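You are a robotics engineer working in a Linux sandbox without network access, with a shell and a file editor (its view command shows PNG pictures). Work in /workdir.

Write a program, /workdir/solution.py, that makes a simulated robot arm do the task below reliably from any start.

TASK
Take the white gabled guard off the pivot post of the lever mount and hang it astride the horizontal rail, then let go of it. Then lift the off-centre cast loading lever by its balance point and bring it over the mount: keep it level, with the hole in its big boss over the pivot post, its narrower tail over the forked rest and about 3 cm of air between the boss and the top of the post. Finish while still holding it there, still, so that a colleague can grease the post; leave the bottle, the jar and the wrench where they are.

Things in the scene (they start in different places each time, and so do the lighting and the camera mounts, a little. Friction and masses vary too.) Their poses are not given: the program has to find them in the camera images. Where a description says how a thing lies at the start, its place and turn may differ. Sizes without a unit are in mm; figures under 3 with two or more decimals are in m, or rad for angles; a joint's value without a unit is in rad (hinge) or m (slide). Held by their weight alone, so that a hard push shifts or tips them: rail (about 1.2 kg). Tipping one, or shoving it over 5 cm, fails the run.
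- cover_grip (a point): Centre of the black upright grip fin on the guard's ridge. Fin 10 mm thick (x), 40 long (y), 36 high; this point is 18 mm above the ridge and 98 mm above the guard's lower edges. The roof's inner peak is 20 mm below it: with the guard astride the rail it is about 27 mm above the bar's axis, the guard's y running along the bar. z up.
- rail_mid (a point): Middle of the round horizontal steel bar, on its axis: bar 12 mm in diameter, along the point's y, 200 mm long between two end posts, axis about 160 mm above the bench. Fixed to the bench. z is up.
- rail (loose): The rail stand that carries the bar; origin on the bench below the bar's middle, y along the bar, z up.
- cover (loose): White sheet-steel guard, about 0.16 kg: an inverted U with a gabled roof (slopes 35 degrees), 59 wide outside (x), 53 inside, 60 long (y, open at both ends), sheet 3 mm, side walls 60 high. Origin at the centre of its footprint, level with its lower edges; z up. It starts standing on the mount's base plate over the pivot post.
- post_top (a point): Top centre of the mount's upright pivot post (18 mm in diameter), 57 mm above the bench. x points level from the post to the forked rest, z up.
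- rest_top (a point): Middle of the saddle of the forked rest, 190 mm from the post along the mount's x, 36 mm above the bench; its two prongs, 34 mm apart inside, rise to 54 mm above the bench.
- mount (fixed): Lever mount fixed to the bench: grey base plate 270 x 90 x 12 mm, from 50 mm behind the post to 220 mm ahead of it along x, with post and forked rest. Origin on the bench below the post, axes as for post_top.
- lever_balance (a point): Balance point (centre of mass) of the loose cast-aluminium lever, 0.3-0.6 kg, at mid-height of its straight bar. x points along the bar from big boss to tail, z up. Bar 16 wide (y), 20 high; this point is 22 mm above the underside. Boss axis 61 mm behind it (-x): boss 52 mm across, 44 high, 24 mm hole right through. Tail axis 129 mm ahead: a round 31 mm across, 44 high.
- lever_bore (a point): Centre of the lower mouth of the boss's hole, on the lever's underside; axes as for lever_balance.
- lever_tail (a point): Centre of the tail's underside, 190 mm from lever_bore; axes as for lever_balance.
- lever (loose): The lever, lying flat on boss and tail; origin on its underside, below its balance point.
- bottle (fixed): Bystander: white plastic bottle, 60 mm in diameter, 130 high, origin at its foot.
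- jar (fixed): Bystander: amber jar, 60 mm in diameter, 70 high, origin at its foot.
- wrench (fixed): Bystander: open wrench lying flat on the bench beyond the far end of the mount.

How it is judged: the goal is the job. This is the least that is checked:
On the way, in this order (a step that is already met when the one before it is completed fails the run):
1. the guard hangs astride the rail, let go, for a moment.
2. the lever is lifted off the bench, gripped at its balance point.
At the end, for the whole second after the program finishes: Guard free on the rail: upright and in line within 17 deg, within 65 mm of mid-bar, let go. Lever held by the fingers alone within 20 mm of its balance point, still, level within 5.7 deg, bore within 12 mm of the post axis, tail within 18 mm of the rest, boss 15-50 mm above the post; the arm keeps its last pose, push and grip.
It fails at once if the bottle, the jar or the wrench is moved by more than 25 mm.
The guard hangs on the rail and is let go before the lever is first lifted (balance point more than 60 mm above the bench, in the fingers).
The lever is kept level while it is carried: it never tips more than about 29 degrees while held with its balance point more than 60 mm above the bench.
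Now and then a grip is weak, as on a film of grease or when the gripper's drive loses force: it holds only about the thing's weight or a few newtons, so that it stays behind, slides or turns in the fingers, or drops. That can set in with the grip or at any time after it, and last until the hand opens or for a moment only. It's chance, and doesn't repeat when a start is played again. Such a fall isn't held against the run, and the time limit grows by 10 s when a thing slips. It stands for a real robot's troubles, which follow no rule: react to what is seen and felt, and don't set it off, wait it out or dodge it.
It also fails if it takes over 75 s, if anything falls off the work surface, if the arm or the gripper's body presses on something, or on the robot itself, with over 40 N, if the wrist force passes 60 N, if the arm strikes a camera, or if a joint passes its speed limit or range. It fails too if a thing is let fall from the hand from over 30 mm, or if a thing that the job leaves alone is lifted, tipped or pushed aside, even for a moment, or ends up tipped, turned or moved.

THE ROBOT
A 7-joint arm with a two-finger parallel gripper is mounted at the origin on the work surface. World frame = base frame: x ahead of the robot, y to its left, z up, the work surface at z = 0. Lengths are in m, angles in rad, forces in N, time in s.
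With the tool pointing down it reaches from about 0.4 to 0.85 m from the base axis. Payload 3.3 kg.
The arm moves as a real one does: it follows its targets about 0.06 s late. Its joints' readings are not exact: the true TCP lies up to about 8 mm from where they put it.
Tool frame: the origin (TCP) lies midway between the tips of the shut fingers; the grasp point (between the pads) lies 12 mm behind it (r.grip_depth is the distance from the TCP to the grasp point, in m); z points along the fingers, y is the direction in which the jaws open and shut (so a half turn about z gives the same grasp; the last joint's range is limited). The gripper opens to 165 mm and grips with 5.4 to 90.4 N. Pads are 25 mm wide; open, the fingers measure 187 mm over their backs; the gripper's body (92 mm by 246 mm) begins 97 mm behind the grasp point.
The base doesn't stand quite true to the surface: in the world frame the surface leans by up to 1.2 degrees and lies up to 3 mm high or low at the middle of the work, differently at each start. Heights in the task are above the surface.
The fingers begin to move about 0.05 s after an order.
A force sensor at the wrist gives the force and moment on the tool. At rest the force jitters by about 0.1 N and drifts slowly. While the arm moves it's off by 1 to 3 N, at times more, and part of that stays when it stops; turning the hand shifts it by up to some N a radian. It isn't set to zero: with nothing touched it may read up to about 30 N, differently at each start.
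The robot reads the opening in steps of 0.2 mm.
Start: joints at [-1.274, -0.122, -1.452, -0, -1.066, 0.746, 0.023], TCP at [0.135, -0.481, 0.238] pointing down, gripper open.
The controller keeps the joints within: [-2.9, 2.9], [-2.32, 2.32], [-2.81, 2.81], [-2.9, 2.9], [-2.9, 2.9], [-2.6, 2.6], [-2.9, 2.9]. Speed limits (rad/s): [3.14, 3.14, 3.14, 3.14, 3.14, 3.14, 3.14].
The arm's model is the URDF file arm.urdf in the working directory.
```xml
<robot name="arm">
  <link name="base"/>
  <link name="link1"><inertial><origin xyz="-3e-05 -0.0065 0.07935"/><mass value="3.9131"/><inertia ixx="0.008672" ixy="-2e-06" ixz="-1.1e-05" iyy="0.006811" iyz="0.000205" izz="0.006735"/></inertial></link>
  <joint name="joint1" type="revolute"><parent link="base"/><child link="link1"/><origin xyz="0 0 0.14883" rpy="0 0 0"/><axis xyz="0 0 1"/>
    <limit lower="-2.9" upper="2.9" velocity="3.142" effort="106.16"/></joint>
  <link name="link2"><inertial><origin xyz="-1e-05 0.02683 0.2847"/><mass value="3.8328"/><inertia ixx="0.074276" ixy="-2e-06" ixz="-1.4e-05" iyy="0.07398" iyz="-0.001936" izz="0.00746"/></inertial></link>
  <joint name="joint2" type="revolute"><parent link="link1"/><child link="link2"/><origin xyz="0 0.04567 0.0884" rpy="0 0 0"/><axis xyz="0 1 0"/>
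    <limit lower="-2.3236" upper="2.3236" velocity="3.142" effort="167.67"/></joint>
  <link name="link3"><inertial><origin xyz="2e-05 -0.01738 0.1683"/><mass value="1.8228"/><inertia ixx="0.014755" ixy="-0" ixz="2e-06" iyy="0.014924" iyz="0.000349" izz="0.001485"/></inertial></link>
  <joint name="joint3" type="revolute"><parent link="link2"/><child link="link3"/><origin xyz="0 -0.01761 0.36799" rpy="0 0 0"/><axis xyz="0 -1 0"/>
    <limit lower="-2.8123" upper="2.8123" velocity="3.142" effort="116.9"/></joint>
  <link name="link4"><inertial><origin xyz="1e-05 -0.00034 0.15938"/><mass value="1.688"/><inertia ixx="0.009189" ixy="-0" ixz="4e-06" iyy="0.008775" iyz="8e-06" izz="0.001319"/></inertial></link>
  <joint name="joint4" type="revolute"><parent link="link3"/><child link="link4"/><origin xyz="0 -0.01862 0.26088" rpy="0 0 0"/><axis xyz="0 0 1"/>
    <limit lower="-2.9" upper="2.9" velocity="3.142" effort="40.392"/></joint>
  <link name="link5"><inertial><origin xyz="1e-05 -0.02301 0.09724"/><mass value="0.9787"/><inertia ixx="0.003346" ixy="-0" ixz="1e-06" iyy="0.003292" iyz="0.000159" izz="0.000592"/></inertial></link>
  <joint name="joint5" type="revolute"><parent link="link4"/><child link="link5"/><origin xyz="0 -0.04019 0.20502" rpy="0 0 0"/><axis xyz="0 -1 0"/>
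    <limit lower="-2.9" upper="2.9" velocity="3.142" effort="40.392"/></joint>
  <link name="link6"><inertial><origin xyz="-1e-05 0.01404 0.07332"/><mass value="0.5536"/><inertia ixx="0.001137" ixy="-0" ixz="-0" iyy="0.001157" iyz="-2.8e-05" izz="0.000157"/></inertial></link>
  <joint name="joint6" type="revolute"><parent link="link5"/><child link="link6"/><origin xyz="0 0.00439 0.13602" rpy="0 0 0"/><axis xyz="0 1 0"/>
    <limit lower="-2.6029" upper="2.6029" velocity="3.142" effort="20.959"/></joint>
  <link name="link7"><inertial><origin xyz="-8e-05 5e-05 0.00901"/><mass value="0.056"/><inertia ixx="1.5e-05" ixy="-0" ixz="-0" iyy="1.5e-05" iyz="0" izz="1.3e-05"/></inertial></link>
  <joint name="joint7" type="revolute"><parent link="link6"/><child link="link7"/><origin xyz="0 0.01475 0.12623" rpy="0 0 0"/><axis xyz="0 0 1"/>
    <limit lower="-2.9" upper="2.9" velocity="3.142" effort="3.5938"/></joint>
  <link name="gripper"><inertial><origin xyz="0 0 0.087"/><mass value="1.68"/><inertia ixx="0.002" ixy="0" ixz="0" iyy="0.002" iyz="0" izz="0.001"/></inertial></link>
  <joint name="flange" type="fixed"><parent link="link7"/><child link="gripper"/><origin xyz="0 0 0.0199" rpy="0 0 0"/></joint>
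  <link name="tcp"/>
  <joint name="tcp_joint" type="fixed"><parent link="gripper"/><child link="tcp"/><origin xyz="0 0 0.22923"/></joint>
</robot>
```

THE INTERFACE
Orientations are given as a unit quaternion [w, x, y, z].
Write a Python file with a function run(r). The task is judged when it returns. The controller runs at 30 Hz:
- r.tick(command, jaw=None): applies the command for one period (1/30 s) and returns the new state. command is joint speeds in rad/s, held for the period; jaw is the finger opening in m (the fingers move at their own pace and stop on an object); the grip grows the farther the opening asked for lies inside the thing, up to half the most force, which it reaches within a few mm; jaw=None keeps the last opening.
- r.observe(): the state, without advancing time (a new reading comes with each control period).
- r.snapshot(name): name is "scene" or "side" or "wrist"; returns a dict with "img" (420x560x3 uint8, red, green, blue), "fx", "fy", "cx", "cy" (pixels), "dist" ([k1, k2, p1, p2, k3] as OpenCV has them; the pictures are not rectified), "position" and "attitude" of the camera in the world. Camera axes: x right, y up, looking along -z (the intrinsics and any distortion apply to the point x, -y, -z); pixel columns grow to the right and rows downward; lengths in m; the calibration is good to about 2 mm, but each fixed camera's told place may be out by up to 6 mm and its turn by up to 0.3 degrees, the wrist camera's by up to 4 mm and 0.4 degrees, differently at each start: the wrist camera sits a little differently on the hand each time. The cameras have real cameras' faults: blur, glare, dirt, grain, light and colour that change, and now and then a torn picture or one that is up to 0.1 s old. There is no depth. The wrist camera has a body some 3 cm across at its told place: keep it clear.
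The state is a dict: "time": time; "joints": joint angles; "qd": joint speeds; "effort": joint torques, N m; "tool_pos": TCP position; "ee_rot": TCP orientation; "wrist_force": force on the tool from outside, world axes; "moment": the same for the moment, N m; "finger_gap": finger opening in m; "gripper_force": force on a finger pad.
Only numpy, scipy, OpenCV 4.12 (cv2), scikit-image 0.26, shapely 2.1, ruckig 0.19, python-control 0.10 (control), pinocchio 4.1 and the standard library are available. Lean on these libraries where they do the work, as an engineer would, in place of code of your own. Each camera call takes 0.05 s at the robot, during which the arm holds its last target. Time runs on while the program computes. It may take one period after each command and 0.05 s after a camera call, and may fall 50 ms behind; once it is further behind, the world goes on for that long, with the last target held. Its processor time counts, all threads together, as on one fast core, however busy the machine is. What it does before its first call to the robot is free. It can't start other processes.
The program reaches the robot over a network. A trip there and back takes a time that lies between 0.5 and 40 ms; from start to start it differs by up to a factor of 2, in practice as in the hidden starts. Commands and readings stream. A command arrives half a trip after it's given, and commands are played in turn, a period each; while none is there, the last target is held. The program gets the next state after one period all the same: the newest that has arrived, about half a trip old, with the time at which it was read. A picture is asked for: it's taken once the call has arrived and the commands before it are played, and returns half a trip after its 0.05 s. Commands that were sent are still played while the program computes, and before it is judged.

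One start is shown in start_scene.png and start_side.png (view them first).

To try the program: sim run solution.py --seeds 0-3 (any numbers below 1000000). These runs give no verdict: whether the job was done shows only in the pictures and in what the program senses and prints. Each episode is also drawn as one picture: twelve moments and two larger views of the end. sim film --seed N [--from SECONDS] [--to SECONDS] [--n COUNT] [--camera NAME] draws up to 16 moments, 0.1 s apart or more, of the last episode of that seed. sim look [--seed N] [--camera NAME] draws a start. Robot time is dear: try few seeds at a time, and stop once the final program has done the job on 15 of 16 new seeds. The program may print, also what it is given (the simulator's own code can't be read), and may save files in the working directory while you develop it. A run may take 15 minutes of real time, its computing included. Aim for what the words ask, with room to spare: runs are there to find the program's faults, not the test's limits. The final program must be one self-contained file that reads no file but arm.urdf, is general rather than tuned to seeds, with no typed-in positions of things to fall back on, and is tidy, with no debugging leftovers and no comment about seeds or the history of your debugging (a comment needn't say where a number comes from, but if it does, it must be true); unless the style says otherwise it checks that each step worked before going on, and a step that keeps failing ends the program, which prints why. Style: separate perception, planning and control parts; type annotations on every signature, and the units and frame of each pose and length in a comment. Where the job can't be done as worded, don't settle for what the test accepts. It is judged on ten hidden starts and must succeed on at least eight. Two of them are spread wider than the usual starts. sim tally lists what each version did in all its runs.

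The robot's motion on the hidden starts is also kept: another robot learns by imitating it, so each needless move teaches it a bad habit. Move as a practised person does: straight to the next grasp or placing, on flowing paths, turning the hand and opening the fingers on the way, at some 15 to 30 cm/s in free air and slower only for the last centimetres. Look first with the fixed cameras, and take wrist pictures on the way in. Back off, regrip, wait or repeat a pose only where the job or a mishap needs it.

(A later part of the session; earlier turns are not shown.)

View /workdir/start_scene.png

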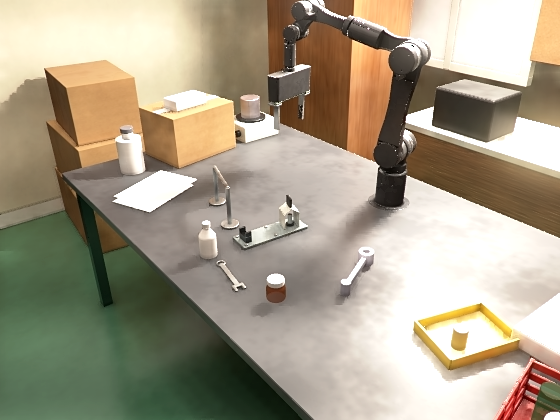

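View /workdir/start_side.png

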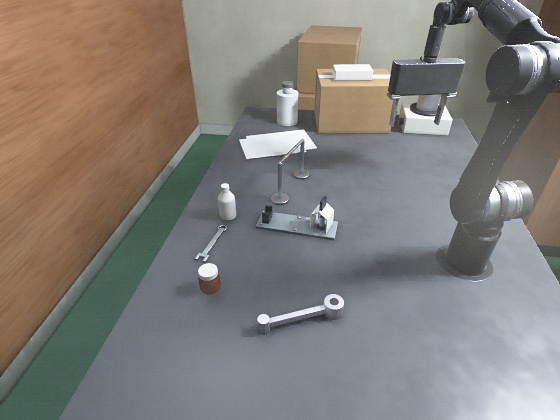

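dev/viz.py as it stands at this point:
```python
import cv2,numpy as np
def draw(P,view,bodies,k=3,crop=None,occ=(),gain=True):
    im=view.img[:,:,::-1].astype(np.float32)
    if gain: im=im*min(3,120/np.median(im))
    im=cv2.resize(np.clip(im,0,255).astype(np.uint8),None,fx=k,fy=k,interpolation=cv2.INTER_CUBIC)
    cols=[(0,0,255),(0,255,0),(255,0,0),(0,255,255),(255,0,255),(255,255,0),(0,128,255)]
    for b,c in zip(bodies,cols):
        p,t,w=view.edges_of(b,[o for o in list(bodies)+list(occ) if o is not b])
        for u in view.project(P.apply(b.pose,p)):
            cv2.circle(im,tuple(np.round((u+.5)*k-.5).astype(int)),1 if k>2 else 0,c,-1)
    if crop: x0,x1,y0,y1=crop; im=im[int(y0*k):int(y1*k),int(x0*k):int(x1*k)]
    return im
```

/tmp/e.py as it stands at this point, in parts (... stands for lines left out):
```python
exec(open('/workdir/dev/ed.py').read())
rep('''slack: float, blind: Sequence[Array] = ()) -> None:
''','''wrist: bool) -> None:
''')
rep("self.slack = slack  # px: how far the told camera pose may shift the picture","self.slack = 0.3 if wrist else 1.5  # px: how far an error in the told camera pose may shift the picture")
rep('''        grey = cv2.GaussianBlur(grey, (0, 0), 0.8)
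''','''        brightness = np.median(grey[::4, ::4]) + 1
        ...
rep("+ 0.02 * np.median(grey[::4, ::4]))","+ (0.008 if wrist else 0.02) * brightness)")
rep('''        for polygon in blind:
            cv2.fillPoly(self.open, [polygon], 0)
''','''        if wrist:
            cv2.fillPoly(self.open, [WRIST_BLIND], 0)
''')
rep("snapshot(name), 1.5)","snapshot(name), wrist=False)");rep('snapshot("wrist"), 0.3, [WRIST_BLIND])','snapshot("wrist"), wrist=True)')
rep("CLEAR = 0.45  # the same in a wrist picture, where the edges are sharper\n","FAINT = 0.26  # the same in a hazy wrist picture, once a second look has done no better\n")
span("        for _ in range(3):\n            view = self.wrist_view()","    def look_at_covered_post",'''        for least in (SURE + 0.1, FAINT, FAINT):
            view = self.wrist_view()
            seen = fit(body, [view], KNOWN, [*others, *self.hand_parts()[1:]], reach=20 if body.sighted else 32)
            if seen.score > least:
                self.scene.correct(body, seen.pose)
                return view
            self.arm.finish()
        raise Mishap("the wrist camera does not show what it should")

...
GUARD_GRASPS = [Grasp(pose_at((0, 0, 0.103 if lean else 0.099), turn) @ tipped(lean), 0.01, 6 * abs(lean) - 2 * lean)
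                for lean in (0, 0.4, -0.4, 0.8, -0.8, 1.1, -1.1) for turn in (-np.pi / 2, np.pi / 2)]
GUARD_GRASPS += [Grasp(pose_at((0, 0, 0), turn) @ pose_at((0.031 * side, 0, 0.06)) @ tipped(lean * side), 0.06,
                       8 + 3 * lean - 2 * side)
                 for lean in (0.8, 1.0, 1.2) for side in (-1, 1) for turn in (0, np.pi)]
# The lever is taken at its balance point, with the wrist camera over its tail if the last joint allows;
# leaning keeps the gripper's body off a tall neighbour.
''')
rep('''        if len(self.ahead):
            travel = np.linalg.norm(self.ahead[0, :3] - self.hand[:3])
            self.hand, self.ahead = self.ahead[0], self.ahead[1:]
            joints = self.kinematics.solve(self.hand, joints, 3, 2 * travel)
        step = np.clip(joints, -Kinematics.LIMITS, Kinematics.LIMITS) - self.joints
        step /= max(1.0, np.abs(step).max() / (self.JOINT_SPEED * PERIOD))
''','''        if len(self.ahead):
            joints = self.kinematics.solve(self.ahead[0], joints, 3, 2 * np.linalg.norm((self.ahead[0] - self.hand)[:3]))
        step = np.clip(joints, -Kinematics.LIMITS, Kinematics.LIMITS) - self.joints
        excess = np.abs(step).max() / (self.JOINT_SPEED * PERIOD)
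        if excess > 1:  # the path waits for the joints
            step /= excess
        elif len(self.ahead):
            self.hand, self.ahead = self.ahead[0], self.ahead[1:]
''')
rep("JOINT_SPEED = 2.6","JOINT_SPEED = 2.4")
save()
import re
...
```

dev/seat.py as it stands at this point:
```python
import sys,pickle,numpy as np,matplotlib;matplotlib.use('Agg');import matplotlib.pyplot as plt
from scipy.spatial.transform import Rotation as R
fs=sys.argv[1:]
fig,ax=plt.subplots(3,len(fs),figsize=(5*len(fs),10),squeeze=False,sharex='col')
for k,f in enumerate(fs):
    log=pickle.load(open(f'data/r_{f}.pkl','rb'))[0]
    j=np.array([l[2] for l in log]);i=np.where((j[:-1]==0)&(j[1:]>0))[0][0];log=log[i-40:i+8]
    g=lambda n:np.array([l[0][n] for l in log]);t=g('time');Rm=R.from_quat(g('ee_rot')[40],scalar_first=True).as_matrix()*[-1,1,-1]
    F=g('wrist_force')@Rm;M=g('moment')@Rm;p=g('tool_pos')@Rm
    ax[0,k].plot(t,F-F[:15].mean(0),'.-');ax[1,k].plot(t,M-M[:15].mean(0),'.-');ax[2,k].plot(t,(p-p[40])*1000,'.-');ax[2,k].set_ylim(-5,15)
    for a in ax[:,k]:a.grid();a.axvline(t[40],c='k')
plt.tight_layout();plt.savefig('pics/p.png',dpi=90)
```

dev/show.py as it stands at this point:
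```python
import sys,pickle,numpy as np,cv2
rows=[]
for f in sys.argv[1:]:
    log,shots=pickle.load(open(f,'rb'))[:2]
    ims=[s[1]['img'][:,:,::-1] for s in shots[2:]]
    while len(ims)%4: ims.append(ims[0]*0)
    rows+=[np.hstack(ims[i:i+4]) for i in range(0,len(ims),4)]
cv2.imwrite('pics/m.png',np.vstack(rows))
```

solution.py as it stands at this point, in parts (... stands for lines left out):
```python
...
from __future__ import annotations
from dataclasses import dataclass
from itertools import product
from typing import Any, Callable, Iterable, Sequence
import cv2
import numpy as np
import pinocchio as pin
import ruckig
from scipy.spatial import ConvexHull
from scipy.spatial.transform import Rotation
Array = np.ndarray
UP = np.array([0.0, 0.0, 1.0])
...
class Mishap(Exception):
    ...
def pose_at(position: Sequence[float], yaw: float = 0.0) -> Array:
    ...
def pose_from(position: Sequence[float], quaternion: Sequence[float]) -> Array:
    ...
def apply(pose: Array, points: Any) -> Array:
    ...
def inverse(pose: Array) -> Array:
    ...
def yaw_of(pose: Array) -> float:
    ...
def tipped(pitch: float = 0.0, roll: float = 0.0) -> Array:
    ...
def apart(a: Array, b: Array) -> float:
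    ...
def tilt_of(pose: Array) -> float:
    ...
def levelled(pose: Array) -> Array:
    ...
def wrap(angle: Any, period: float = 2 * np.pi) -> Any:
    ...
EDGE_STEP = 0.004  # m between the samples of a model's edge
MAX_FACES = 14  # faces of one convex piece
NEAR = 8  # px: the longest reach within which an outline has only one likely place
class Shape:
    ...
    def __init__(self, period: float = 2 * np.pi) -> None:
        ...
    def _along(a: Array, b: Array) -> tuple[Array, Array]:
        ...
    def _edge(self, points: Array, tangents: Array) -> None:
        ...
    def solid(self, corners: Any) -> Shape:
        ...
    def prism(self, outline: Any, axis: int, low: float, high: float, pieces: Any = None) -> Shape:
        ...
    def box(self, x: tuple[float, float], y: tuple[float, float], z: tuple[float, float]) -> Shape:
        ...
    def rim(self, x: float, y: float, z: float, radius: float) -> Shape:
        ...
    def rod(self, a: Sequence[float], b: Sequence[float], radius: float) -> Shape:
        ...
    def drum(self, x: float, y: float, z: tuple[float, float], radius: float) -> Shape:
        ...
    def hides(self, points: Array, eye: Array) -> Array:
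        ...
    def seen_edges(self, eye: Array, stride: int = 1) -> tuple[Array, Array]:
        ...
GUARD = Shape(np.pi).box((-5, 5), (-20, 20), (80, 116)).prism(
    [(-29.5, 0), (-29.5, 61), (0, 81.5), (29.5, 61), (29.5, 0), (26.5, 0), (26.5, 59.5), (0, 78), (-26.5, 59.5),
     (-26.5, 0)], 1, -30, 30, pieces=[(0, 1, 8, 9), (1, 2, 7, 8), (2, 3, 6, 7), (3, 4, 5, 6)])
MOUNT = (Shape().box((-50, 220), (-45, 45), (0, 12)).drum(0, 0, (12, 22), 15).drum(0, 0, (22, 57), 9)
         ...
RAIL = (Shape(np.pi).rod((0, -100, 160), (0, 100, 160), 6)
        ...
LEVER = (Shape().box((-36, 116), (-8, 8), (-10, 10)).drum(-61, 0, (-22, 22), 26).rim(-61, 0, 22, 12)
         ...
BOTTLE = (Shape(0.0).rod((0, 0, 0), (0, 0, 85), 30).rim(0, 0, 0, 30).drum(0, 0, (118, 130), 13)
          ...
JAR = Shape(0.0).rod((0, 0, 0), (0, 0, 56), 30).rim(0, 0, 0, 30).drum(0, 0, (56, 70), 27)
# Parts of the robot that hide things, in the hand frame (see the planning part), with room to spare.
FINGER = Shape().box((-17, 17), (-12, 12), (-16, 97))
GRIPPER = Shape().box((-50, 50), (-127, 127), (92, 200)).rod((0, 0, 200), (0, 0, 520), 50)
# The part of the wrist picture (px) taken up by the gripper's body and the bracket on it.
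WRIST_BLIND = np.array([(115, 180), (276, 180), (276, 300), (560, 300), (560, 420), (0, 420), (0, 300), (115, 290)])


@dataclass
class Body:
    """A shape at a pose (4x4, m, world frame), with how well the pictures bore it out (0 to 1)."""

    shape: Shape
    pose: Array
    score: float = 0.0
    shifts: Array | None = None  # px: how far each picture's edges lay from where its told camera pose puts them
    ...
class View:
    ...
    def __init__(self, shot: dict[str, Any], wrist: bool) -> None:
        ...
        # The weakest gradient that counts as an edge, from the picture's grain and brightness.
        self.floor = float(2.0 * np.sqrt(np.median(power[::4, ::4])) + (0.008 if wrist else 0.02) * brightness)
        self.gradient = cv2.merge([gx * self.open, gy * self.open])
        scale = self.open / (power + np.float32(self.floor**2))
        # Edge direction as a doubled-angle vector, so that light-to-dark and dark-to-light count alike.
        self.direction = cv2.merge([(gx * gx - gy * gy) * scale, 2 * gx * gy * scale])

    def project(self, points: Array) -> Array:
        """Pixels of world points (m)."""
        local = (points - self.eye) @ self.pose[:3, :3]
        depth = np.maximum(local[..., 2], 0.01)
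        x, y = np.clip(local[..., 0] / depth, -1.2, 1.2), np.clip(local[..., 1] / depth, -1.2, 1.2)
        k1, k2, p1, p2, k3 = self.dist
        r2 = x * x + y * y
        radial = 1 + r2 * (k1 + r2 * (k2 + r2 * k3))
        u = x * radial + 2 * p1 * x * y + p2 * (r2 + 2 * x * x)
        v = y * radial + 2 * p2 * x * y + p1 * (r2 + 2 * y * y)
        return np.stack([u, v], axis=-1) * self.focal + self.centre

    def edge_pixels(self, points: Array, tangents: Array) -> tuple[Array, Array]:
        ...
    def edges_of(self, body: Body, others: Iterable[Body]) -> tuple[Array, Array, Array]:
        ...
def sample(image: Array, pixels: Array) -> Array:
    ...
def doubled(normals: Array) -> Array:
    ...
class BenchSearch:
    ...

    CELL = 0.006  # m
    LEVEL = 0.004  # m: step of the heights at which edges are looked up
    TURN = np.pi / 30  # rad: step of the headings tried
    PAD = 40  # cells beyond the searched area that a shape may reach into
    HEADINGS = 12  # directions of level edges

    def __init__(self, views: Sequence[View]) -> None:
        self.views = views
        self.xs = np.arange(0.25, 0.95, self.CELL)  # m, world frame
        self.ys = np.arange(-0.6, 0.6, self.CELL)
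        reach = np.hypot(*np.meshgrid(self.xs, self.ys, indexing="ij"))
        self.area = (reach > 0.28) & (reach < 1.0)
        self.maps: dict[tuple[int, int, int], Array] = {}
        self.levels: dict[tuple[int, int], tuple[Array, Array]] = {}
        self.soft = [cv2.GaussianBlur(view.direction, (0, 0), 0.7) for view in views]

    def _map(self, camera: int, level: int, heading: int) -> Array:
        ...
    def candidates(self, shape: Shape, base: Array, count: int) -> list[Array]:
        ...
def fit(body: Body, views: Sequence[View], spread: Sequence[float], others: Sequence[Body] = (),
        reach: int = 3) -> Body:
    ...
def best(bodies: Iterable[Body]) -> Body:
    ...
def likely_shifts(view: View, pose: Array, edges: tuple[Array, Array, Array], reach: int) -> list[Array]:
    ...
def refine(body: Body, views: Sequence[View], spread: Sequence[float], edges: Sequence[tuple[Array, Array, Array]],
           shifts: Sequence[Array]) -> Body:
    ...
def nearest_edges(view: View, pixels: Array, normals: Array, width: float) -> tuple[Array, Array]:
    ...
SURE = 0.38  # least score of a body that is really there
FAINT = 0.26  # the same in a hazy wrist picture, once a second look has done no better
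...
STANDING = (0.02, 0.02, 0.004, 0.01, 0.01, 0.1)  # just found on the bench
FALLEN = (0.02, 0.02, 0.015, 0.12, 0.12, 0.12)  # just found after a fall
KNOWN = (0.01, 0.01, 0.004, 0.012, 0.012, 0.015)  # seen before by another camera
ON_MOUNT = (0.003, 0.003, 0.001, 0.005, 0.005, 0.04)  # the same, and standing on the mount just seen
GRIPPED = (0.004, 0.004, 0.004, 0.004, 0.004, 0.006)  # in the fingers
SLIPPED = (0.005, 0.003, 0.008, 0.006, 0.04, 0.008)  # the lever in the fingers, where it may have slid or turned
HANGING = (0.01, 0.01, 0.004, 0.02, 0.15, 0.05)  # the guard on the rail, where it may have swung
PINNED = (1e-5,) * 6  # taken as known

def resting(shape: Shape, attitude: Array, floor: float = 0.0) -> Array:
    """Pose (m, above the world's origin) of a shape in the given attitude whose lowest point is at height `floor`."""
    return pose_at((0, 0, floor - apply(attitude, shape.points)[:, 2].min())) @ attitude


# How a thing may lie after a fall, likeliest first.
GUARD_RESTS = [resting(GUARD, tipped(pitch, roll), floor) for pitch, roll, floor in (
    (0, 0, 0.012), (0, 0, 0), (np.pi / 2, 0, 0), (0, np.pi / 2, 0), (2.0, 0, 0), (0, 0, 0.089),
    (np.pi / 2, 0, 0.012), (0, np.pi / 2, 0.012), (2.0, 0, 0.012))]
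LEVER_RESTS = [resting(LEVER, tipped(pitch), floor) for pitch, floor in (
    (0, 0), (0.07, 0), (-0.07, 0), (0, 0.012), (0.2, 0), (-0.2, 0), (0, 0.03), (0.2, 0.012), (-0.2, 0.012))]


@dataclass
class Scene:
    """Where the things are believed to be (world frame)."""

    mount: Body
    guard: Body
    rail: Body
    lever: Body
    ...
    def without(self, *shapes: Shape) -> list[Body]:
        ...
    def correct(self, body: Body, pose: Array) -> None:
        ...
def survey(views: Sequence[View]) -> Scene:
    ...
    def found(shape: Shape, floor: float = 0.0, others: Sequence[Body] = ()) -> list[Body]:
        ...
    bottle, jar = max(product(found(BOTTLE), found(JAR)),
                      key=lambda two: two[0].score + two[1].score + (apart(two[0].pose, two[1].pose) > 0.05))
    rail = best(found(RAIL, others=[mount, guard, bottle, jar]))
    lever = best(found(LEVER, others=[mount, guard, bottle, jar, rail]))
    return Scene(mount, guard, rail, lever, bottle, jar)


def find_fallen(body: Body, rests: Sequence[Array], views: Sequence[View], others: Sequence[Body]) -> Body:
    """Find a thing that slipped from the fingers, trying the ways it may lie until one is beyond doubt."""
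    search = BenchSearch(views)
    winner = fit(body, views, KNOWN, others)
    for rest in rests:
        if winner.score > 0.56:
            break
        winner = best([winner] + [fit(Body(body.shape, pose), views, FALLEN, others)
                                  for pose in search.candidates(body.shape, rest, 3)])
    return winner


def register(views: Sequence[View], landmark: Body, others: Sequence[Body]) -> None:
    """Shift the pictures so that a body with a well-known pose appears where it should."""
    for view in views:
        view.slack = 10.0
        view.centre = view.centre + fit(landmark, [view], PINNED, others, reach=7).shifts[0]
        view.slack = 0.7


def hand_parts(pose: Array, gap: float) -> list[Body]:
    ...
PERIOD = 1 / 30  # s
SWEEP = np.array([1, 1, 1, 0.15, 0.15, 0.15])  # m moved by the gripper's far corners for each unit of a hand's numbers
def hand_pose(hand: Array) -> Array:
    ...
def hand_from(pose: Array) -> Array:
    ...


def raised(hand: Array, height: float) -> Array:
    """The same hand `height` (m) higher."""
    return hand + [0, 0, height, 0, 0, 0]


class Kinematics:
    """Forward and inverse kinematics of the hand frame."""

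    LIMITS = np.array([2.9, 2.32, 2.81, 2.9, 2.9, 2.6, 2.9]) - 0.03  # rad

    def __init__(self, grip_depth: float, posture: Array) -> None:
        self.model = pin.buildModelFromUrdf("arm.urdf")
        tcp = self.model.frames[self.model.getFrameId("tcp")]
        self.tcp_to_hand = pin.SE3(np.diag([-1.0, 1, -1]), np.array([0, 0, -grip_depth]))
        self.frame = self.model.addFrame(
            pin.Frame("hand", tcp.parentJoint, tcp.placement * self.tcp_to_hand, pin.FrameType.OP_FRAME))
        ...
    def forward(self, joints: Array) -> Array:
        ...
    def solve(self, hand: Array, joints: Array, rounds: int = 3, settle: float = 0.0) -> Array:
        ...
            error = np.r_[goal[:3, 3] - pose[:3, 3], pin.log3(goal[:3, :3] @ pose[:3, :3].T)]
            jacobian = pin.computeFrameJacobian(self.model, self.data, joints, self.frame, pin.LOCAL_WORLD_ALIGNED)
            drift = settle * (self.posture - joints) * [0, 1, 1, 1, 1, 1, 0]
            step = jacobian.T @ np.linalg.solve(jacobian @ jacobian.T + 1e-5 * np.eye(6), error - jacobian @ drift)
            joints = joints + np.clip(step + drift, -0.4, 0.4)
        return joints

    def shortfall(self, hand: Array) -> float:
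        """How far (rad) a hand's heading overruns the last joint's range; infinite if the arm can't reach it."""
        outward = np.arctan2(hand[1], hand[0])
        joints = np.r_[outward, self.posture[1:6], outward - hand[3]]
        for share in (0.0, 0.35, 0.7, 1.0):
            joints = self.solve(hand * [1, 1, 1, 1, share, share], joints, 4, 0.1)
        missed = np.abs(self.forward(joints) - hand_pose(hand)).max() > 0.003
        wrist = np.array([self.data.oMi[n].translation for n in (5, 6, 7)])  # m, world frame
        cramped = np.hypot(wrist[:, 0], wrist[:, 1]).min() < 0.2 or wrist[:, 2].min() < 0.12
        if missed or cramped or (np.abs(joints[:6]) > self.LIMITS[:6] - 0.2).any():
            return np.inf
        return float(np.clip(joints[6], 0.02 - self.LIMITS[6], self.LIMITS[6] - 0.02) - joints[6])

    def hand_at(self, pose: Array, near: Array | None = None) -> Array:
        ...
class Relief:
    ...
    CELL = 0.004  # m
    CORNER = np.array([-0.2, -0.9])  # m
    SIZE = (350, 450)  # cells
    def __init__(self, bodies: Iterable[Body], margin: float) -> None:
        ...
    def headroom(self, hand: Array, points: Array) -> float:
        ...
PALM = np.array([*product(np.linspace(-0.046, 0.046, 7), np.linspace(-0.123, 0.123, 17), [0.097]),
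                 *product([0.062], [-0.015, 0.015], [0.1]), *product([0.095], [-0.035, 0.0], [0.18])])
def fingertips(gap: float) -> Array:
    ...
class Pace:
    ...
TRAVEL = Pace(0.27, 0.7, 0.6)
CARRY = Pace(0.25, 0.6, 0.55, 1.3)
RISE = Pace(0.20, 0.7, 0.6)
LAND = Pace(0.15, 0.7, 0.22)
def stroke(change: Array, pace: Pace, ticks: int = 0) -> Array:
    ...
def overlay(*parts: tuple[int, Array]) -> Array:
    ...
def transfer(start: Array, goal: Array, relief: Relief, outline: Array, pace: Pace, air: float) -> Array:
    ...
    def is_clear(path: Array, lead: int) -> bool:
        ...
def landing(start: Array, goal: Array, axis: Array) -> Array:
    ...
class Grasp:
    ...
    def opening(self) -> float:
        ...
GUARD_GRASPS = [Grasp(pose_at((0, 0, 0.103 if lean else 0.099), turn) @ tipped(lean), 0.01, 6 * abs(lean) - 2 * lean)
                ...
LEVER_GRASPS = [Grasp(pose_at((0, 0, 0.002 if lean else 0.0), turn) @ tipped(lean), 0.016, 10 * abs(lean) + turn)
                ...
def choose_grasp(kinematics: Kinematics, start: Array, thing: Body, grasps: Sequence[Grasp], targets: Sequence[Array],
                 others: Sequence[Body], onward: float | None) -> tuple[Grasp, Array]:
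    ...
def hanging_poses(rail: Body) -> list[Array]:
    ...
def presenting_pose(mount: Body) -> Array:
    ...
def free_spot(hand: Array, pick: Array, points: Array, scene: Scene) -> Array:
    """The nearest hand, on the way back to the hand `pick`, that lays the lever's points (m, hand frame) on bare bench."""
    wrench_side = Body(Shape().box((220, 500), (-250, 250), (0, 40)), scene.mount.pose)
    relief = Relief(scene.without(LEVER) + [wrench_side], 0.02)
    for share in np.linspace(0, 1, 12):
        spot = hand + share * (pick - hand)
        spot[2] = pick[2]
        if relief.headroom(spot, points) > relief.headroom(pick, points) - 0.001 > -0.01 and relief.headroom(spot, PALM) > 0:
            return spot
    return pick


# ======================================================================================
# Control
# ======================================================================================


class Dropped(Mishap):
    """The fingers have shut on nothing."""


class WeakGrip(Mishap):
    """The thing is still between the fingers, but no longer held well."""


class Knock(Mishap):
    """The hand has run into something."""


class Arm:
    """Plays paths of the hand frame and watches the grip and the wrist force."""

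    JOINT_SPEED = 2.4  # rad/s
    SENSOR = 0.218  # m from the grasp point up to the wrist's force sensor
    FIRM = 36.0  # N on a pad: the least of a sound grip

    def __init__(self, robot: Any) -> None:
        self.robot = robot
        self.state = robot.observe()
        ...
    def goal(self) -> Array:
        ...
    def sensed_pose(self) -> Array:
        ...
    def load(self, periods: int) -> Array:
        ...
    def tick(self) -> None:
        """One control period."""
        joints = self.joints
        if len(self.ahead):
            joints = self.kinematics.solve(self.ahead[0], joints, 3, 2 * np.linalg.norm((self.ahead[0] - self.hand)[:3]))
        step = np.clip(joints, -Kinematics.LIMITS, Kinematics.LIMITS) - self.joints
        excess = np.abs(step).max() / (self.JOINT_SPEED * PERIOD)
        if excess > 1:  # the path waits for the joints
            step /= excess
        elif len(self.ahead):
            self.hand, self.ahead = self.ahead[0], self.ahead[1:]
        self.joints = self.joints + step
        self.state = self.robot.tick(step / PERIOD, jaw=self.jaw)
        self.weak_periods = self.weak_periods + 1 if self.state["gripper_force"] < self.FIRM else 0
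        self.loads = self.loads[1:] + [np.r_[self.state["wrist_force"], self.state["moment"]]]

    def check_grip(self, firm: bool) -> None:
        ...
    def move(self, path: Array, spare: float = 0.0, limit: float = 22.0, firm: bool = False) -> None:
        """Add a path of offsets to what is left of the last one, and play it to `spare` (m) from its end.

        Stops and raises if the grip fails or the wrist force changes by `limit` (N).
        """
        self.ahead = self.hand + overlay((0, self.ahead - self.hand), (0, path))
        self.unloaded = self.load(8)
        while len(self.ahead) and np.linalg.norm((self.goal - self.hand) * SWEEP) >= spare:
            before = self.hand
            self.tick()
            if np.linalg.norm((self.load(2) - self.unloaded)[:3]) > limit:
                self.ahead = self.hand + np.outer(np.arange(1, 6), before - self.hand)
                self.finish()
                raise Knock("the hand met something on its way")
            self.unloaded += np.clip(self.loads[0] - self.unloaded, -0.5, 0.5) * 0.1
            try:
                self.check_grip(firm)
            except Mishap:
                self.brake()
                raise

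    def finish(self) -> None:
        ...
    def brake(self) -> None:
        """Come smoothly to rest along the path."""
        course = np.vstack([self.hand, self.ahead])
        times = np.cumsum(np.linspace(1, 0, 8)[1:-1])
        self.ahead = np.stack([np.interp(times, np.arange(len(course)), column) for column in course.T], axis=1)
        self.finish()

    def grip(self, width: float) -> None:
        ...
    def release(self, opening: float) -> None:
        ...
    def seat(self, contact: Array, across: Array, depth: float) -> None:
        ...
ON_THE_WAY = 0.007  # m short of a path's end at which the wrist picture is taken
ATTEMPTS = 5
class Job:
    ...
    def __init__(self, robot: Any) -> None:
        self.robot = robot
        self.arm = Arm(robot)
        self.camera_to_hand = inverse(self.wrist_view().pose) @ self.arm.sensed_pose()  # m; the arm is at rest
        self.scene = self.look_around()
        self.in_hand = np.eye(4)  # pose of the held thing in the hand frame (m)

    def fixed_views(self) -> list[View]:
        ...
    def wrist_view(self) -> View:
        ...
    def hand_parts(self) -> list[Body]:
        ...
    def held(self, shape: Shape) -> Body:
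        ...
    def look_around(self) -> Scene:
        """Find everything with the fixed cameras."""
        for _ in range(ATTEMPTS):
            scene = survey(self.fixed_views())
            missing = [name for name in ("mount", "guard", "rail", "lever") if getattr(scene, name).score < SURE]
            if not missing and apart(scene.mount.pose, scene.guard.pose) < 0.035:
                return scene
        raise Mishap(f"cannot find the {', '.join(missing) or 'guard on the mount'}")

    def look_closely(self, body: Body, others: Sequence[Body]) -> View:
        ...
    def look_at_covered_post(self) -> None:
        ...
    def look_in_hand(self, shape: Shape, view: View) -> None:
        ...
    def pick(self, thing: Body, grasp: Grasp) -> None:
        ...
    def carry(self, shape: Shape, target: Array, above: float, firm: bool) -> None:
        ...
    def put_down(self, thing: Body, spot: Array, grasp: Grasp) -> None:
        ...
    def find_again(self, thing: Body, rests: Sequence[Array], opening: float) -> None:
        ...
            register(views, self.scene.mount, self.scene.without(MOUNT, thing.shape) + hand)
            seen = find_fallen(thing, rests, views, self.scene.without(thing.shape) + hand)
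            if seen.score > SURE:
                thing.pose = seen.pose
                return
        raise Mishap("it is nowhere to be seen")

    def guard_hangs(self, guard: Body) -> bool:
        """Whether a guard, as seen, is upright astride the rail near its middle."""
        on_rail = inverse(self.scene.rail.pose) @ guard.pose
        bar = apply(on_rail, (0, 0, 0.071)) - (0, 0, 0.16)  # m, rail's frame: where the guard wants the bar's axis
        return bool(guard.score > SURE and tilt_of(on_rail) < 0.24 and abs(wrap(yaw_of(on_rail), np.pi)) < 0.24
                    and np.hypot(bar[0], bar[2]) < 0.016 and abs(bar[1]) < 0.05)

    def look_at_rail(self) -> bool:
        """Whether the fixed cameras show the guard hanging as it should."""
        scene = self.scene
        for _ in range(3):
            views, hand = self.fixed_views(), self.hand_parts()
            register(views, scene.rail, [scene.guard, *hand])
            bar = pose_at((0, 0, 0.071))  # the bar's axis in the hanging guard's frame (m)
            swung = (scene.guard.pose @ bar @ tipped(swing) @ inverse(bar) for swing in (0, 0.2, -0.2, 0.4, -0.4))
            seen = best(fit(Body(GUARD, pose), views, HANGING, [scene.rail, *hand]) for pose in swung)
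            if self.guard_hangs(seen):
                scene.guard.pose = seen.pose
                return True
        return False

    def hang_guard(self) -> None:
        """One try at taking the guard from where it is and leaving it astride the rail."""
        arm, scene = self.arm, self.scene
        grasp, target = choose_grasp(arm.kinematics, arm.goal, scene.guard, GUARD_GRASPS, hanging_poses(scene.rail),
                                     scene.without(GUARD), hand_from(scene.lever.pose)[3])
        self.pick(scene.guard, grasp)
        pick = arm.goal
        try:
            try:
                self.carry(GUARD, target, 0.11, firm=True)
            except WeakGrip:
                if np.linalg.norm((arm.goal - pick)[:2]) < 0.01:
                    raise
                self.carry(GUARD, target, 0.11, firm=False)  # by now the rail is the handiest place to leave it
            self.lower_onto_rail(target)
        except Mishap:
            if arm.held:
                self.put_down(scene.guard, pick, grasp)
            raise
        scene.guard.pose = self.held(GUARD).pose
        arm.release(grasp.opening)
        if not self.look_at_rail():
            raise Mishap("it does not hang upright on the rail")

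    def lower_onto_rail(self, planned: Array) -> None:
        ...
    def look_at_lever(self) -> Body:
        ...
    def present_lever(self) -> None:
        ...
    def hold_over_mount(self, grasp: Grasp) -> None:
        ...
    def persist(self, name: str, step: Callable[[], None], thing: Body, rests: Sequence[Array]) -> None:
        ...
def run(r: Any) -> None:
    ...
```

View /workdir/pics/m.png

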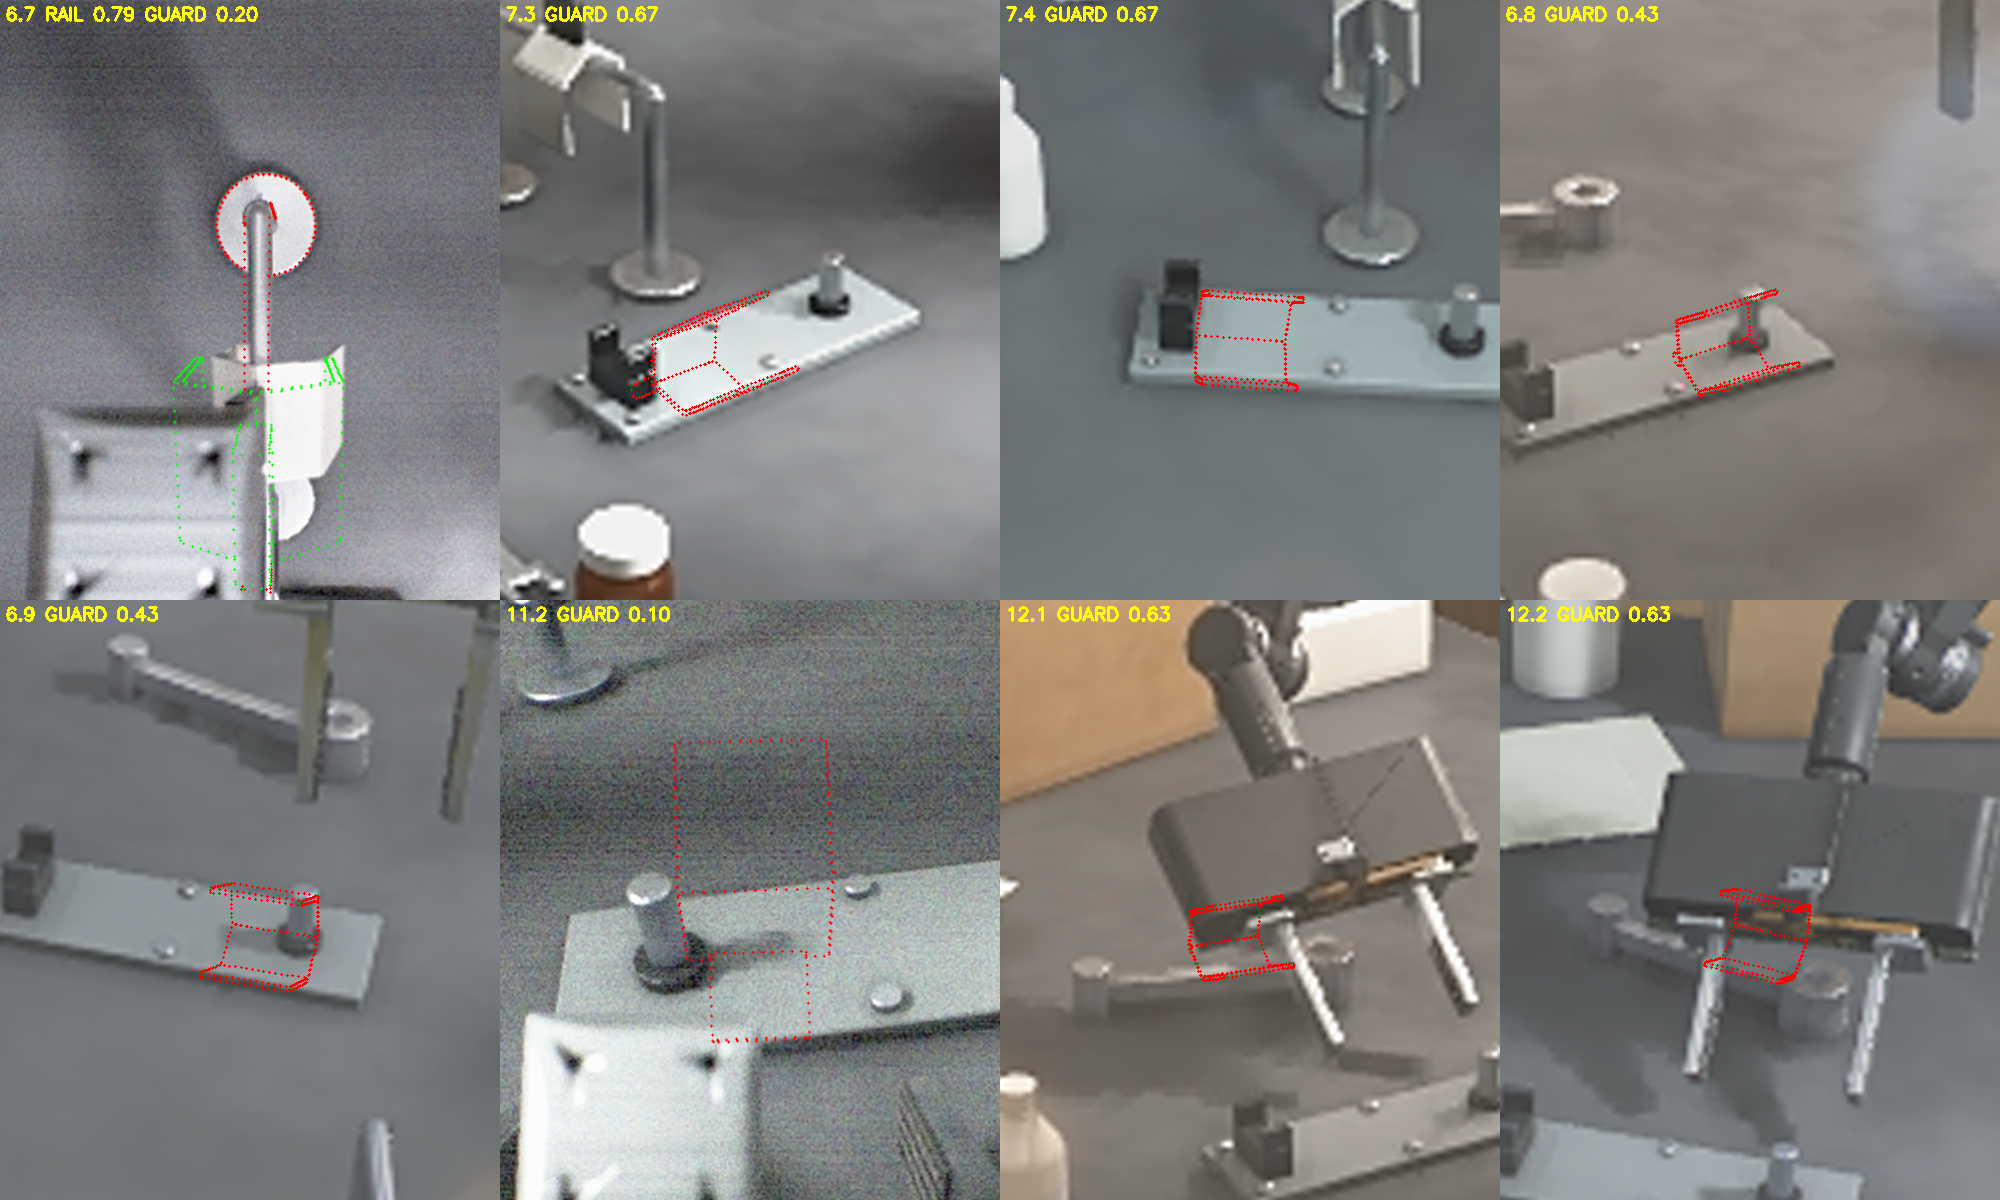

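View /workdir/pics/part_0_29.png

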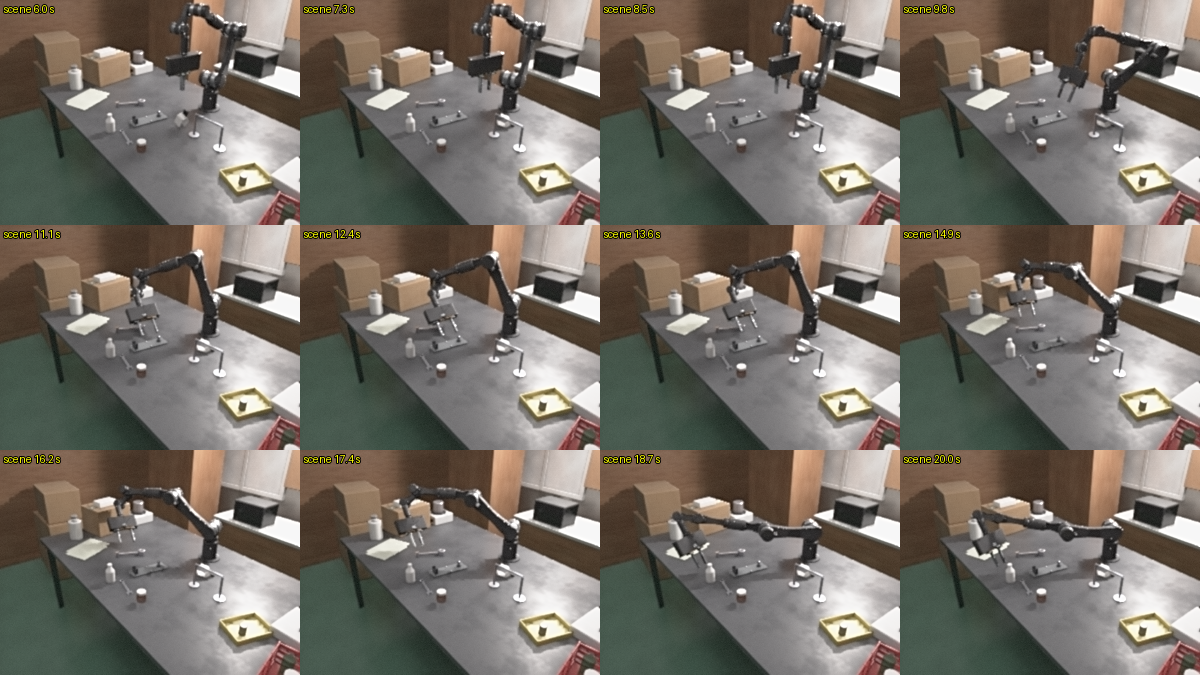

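```bash
cd /workdir; cat > /tmp/e.py <<'E'
exec(open('/workdir/dev/ed.py').read())
rep('''    def project(self''','''    def keep_new_edges(self, earlier: View, covers: Iterable[Body]) -> None:
        """Blank the edges that an earlier picture from this fixed camera had too, and whatever the bodies cover."""
        alike = (cv2.GaussianBlur(earlier.direction, (0, 0), 0.7) * self.direction).sum(axis=-1)
        keep = (alike < 0.45 * (self.direction**2).sum(axis=-1)).astype(np.uint8)
        for body in covers:
            for piece in body.shape.pieces:
                cv2.fillConvexPoly(keep, cv2.convexHull(self.project(apply(body.pose, piece)).astype(np.int32)), 0)
        self.direction = self.direction * keep[..., None]
        self.gradient = self.gradient * keep[..., None]

    def project(self''')
rep('''    def __init__(self, views: Sequence[View]) -> None:
        self.views = views
''','''    def __init__(self, views: Sequence[View], near: Array | None = None) -> None:
        """With `near` (m, world frame), only as far from that point as a dropped thing tumbles."""
        self.views = views
''')
rep('''        reach = np.hypot(*np.meshgrid(self.xs, self.ys, indexing="ij"))
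        self.area = (reach > 0.28) & (reach < 1.0)
''','''        x, y = np.meshgrid(self.xs, self.ys, indexing="ij")
        self.area = (np.hypot(x, y) > 0.28) & (np.hypot(x, y) < 1.0)
        if near is not None:
            self.area &= np.hypot(x - near[0], y - near[1]) < 0.3
''')
rep("np.arange(0.25, 0.95,","np.arange(0.2, 0.95,")
span("def find_fallen(","def register(",'''def find_fallen(shape: Shape, rests: Sequence[Array], near: Array, views: Sequence[View],
                others: Sequence[Body]) -> Body:
    """Find a thing that fell near a point (m, world frame), trying the ways it may lie until one is beyond doubt."""
    search = BenchSearch(views, near)
    found: list[Body] = []
    for rest in rests:
        found += [fit(Body(shape, pose), views, FALLEN, others) for pose in search.candidates(shape, rest, 3)]
        if best(found).score > 0.52:
            break
    return best(found)


''')
span("GUARD_RESTS = ","@dataclass\nclass Scene",'''GUARD_RESTS = [resting(GUARD, tipped(pitch, roll), floor) for pitch, roll, floor in (
    (0, 0, 0.012), (0, 0, 0.089), (0, 0, 0), (0, np.pi / 2, 0), (np.pi / 2, 0, 0), (2.0, 0, 0),
    (0, np.pi / 2, 0.012), (np.pi / 2, 0, 0.012), (2.0, 0, 0.012))]
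LEVER_RESTS = [resting(LEVER, tipped(pitch, roll), floor) for pitch, roll, floor in (
    (0, 0, 0), (0.07, 0, 0), (-0.07, 0, 0), (0, 0, 0.012), (0.2, 0, 0), (-0.2, 0, 0), (0, 0, 0.03),
    (0.2, 0, 0.012), (-0.2, 0, 0.012), (0.055, np.pi / 2, 0))]


''')
span("        for _ in range(3):\n            views, hand = self.fixed_views(), self.hand_parts()\n            register(views, self.scene.mount","    def guard_hangs",'''        for _ in range(2):
            views, hand = self.fixed_views(), self.hand_parts()
            others = self.scene.without(thing.shape) + hand
            register(views, self.scene.mount, self.scene.without(MOUNT, thing.shape) + hand)
            seen = fit(thing, views, KNOWN, others, reach=5)
            if seen.score < 0.46:  # it has not just stayed behind
                for view, first in zip(views, self.first_views):
                    view.keep_new_edges(first, hand[:1])
                fallen = find_fallen(thing.shape, rests, arm.goal[:3], views, others)
                seen = fallen if fallen.score > 0.7 * seen.score else seen
            if seen.score > FAINT:
                thing.pose = seen.pose
                return
        raise Mishap("it is nowhere to be seen")

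''')
rep("# the same in a hazy wrist picture, once a second look has done no better","# the same where haze or blanking leaves few edges, and looking again has done no better")
rep("self.scene = self.look_around()","self.scene, self.first_views = self.look_around()")
rep('''-> Scene:
        """Find everything with the fixed cameras."""
        for _ in range(ATTEMPTS):
            scene = survey(self.fixed_views())''','''-> tuple[Scene, list[View]]:
        """Everything as the fixed cameras see it, and their pictures."""
        for _ in range(ATTEMPTS):
            views = self.fixed_views()
            scene = survey(views)''')
rep("                return scene\n","                return scene, views\n")
rep("views, HANGING, [scene.rail, *hand]) for","views, HANGING, [scene.rail, *hand], reach=4) for")
rep('''        grasp, target = choose_grasp(arm.kinematics, arm.goal, scene.guard''','''        if scene.guard.pose[2, 3] > 0.075 and tilt_of(scene.guard.pose) < 0.3 and self.look_at_rail():
            return  # it slipped from the fingers straight onto the rail
        grasp, target = choose_grasp(arm.kinematics, arm.goal, scene.guard''')
# path check
rep('''    def shortfall(''','''    def advance(self, joints: Array, hand: Array, onto: Array) -> Array:
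        """Joints (rad) for the next hand of a path; they drift towards the posture only as the hand travels."""
        return self.solve(onto, joints, 2, 2 * float(np.linalg.norm((onto - hand)[:3])))

    def playable(self, joints: Array, hands: Array) -> Array:
        """A path of hands, the first being where the joints (rad) are, slowed down if the joints need that."""
        fastest = 0.0
        for hand, onto in zip(hands, hands[1:]):
            before, joints = joints, self.advance(joints, hand, onto)
            fastest = max(fastest, np.abs(joints - before).max() / (self.SPEED * PERIOD))
            if fastest > 3 or (np.abs(joints[:6]) > self.LIMITS[:6]).any():
                raise Mishap("the way there is out of the arm's reach")
        if fastest <= 1:
            return hands
        return resample(hands, np.linspace(0, len(hands) - 1, int(np.ceil(fastest * len(hands)))))

    def shortfall(''')
rep("2.6, 2.9]) - 0.03  # rad\n","2.6, 2.9]) - 0.03  # rad\n    SPEED = 2.2  # rad/s\n")
rep('''class Kinematics:''','''def resample(hands: Array, steps: Array) -> Array:
    """The hands of a path at fractional step numbers."""
    return np.stack([np.interp(steps, np.arange(len(hands)), column) for column in hands.T], axis=1)


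class Kinematics:''')
span("        if len(self.ahead):\n            joints = self.kinematics.solve","        self.joints = self.joints + step",'''        if len(self.ahead):
            joints = self.kinematics.advance(joints, self.hand, self.ahead[0])
            self.hand, self.ahead = self.ahead[0], self.ahead[1:]
        step = np.clip(joints, -Kinematics.LIMITS, Kinematics.LIMITS) - self.joints
        step /= max(1.0, np.abs(step).max() / (1.1 * Kinematics.SPEED * PERIOD))
''')
rep("    JOINT_SPEED = 2.4  # rad/s\n","")
rep('''        self.ahead = self.hand + overlay((0, self.ahead - self.hand), (0, path))
        self.unloaded''','''        hands = self.hand + overlay((1, self.ahead - self.hand), (1, path))
        self.ahead = self.kinematics.playable(self.joints, hands)[1:]
        self.unloaded''')
span("        course = np.vstack([self.hand, self.ahead])","        self.finish()",'''        self.ahead = resample(np.vstack([self.hand, self.ahead]), np.cumsum(np.linspace(1, 0, 8)[1:-1]))
''')
rep("or wrist[:, 2].min() < 0.12","or wrist[:, 2].min() < 0.12 or joints[2] > -0.5")
save()
E
python3 /tmp/e.py; cat > dev/t10.py <<'E'
import sys,pickle,time;sys.path[:0]=['.','dev']
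from solution import *
import viz,solution as P
np.set_printoptions(precision=3,suppress=True,linewidth=200);ims=[]
for f,i,n in(('749486525',5,'guard'),('688016443',4,'guard'),('921047499',4,'guard'),('495932006',4,'guard'),('898429484',4,'guard'),('898429484',None,'lever'),('669980520',None,'lever'),('11639227',None,'lever')):
    log,shots,fits=pickle.load(open(f'data/r_{f}.pkl','rb'))
    if i is None: i=[x for x in fits if x[0]=='LEVER' and len(x[1])==2][0][1][0][0]
    V0=[View(s[1],False) for s in shots[1:3]];sc=survey(V0);st=shots[i][2];K=Kinematics(.0115,log[0][0]['joints']);H=K.forward(st['joints']);hand=hand_parts(H,.06)
    V=[View(s[1],False) for s in shots[i:i+2]];th=getattr(sc,n)
    if n=='lever': sc.guard.pose=hanging_poses(sc.rail)[0]
    oth=sc.without(th.shape)+hand;register(V,sc.mount,hand);s0=fit(th,V,KNOWN,oth,5).score
    for v,a in zip(V,V0): v.keep_new_edges(a,hand[:1])
    t=time.process_time();b=find_fallen(th.shape,GUARD_RESTS if n=='guard' else LEVER_RESTS,H[:3,3],V,oth);t=time.process_time()-t
    try:
        g,T=choose_grasp(K,hand_from(H),b,GUARD_GRASPS if n=='guard' else LEVER_GRASPS,hanging_poses(sc.rail) if n=='guard' else [presenting_pose(sc.mount)],sc.without(th.shape),None);o=(g.width,hand_from(b.pose@g.hold),hand_from(T@g.hold))
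    except Mishap as e:o=e
    print(f,n,'stay %.2f'%s0,'%.2f'%b.score,b.pose[:3,3],'%.2f'%tilt_of(b.pose),'%.1fs'%t,o)
    v=V[0];v.img=shots[i][1]['img'];x,y=v.project(b.pose[:3,3]);ims.append(cv2.resize(viz.draw(P,v,[b],4,(x-60,x+60,y-50,y+50)),(480,400)))
cv2.imwrite('pics/m.png',np.vstack([np.hstack(ims[i:i+4]) for i in range(0,len(ims),4)]))
E
OMP_NUM_THREADS=1 python3 dev/t10.py
```

View /workdir/pics/m.png

```text
749486525 guard stay 0.09 0.57 [ 0.507 -0.3    0.096] 0.05 0.3s (0.01, array([ 0.512, -0.298,  0.195, -1.375, -0.01 , -0.053]), array([ 0.509, -0.312,  0.19 , -1.456,  0.   ,  0.   ]))
688016443 guard stay 0.11 0.64 [0.253 0.146 0.048] 2.00 0.8s (0.06, array([ 0.199,  0.185,  0.051, -0.605, -0.797, -0.021]), array([0.392, 0.317, 0.145, 0.092, 1.2  , 0.   ]))
921047499 guard stay 0.11 0.56 [0.458 0.296 0.055] 2.01 0.8s no grasp is both within reach and clear of the other things
495932006 guard stay 0.11 0.59 [0.331 0.241 0.029] 1.51 0.6s (0.01, array([ 0.395,  0.16 ,  0.035,  2.268, -0.409, -0.053]), array([ 0.361,  0.314,  0.188,  1.663,  1.1  , -0.   ]))
898429484 guard stay 0.11 0.55 [0.45  0.236 0.055] 2.00 0.8s (0.06, array([ 0.383,  0.245,  0.059, -0.062, -1.199, -0.08 ]), array([0.516, 0.284, 0.152, 3.531, 0.8  , 0.   ]))
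898429484 lever stay 0.03 0.54 [ 0.624 -0.115  0.026] 1.52 1.6s no grasp is both within reach and clear of the other things
669980520 lever stay 0.05 0.72 [0.522 0.114 0.045] 0.10 0.2s (0.016, array([ 0.522,  0.114,  0.045, -0.25 , -0.093, -0.045]), array([ 0.523,  0.12 ,  0.108, -0.264,  0.   ,  0.   ]))
11639227 lever stay 0.00 0.55 [ 0.499 -0.065  0.071] 0.12 0.9s (0.016, array([ 0.499, -0.065,  0.071, -0.013,  0.088, -0.085]), array([ 0.491, -0.077,  0.11 ,  0.062, -0.   ,  0.   ]))
```

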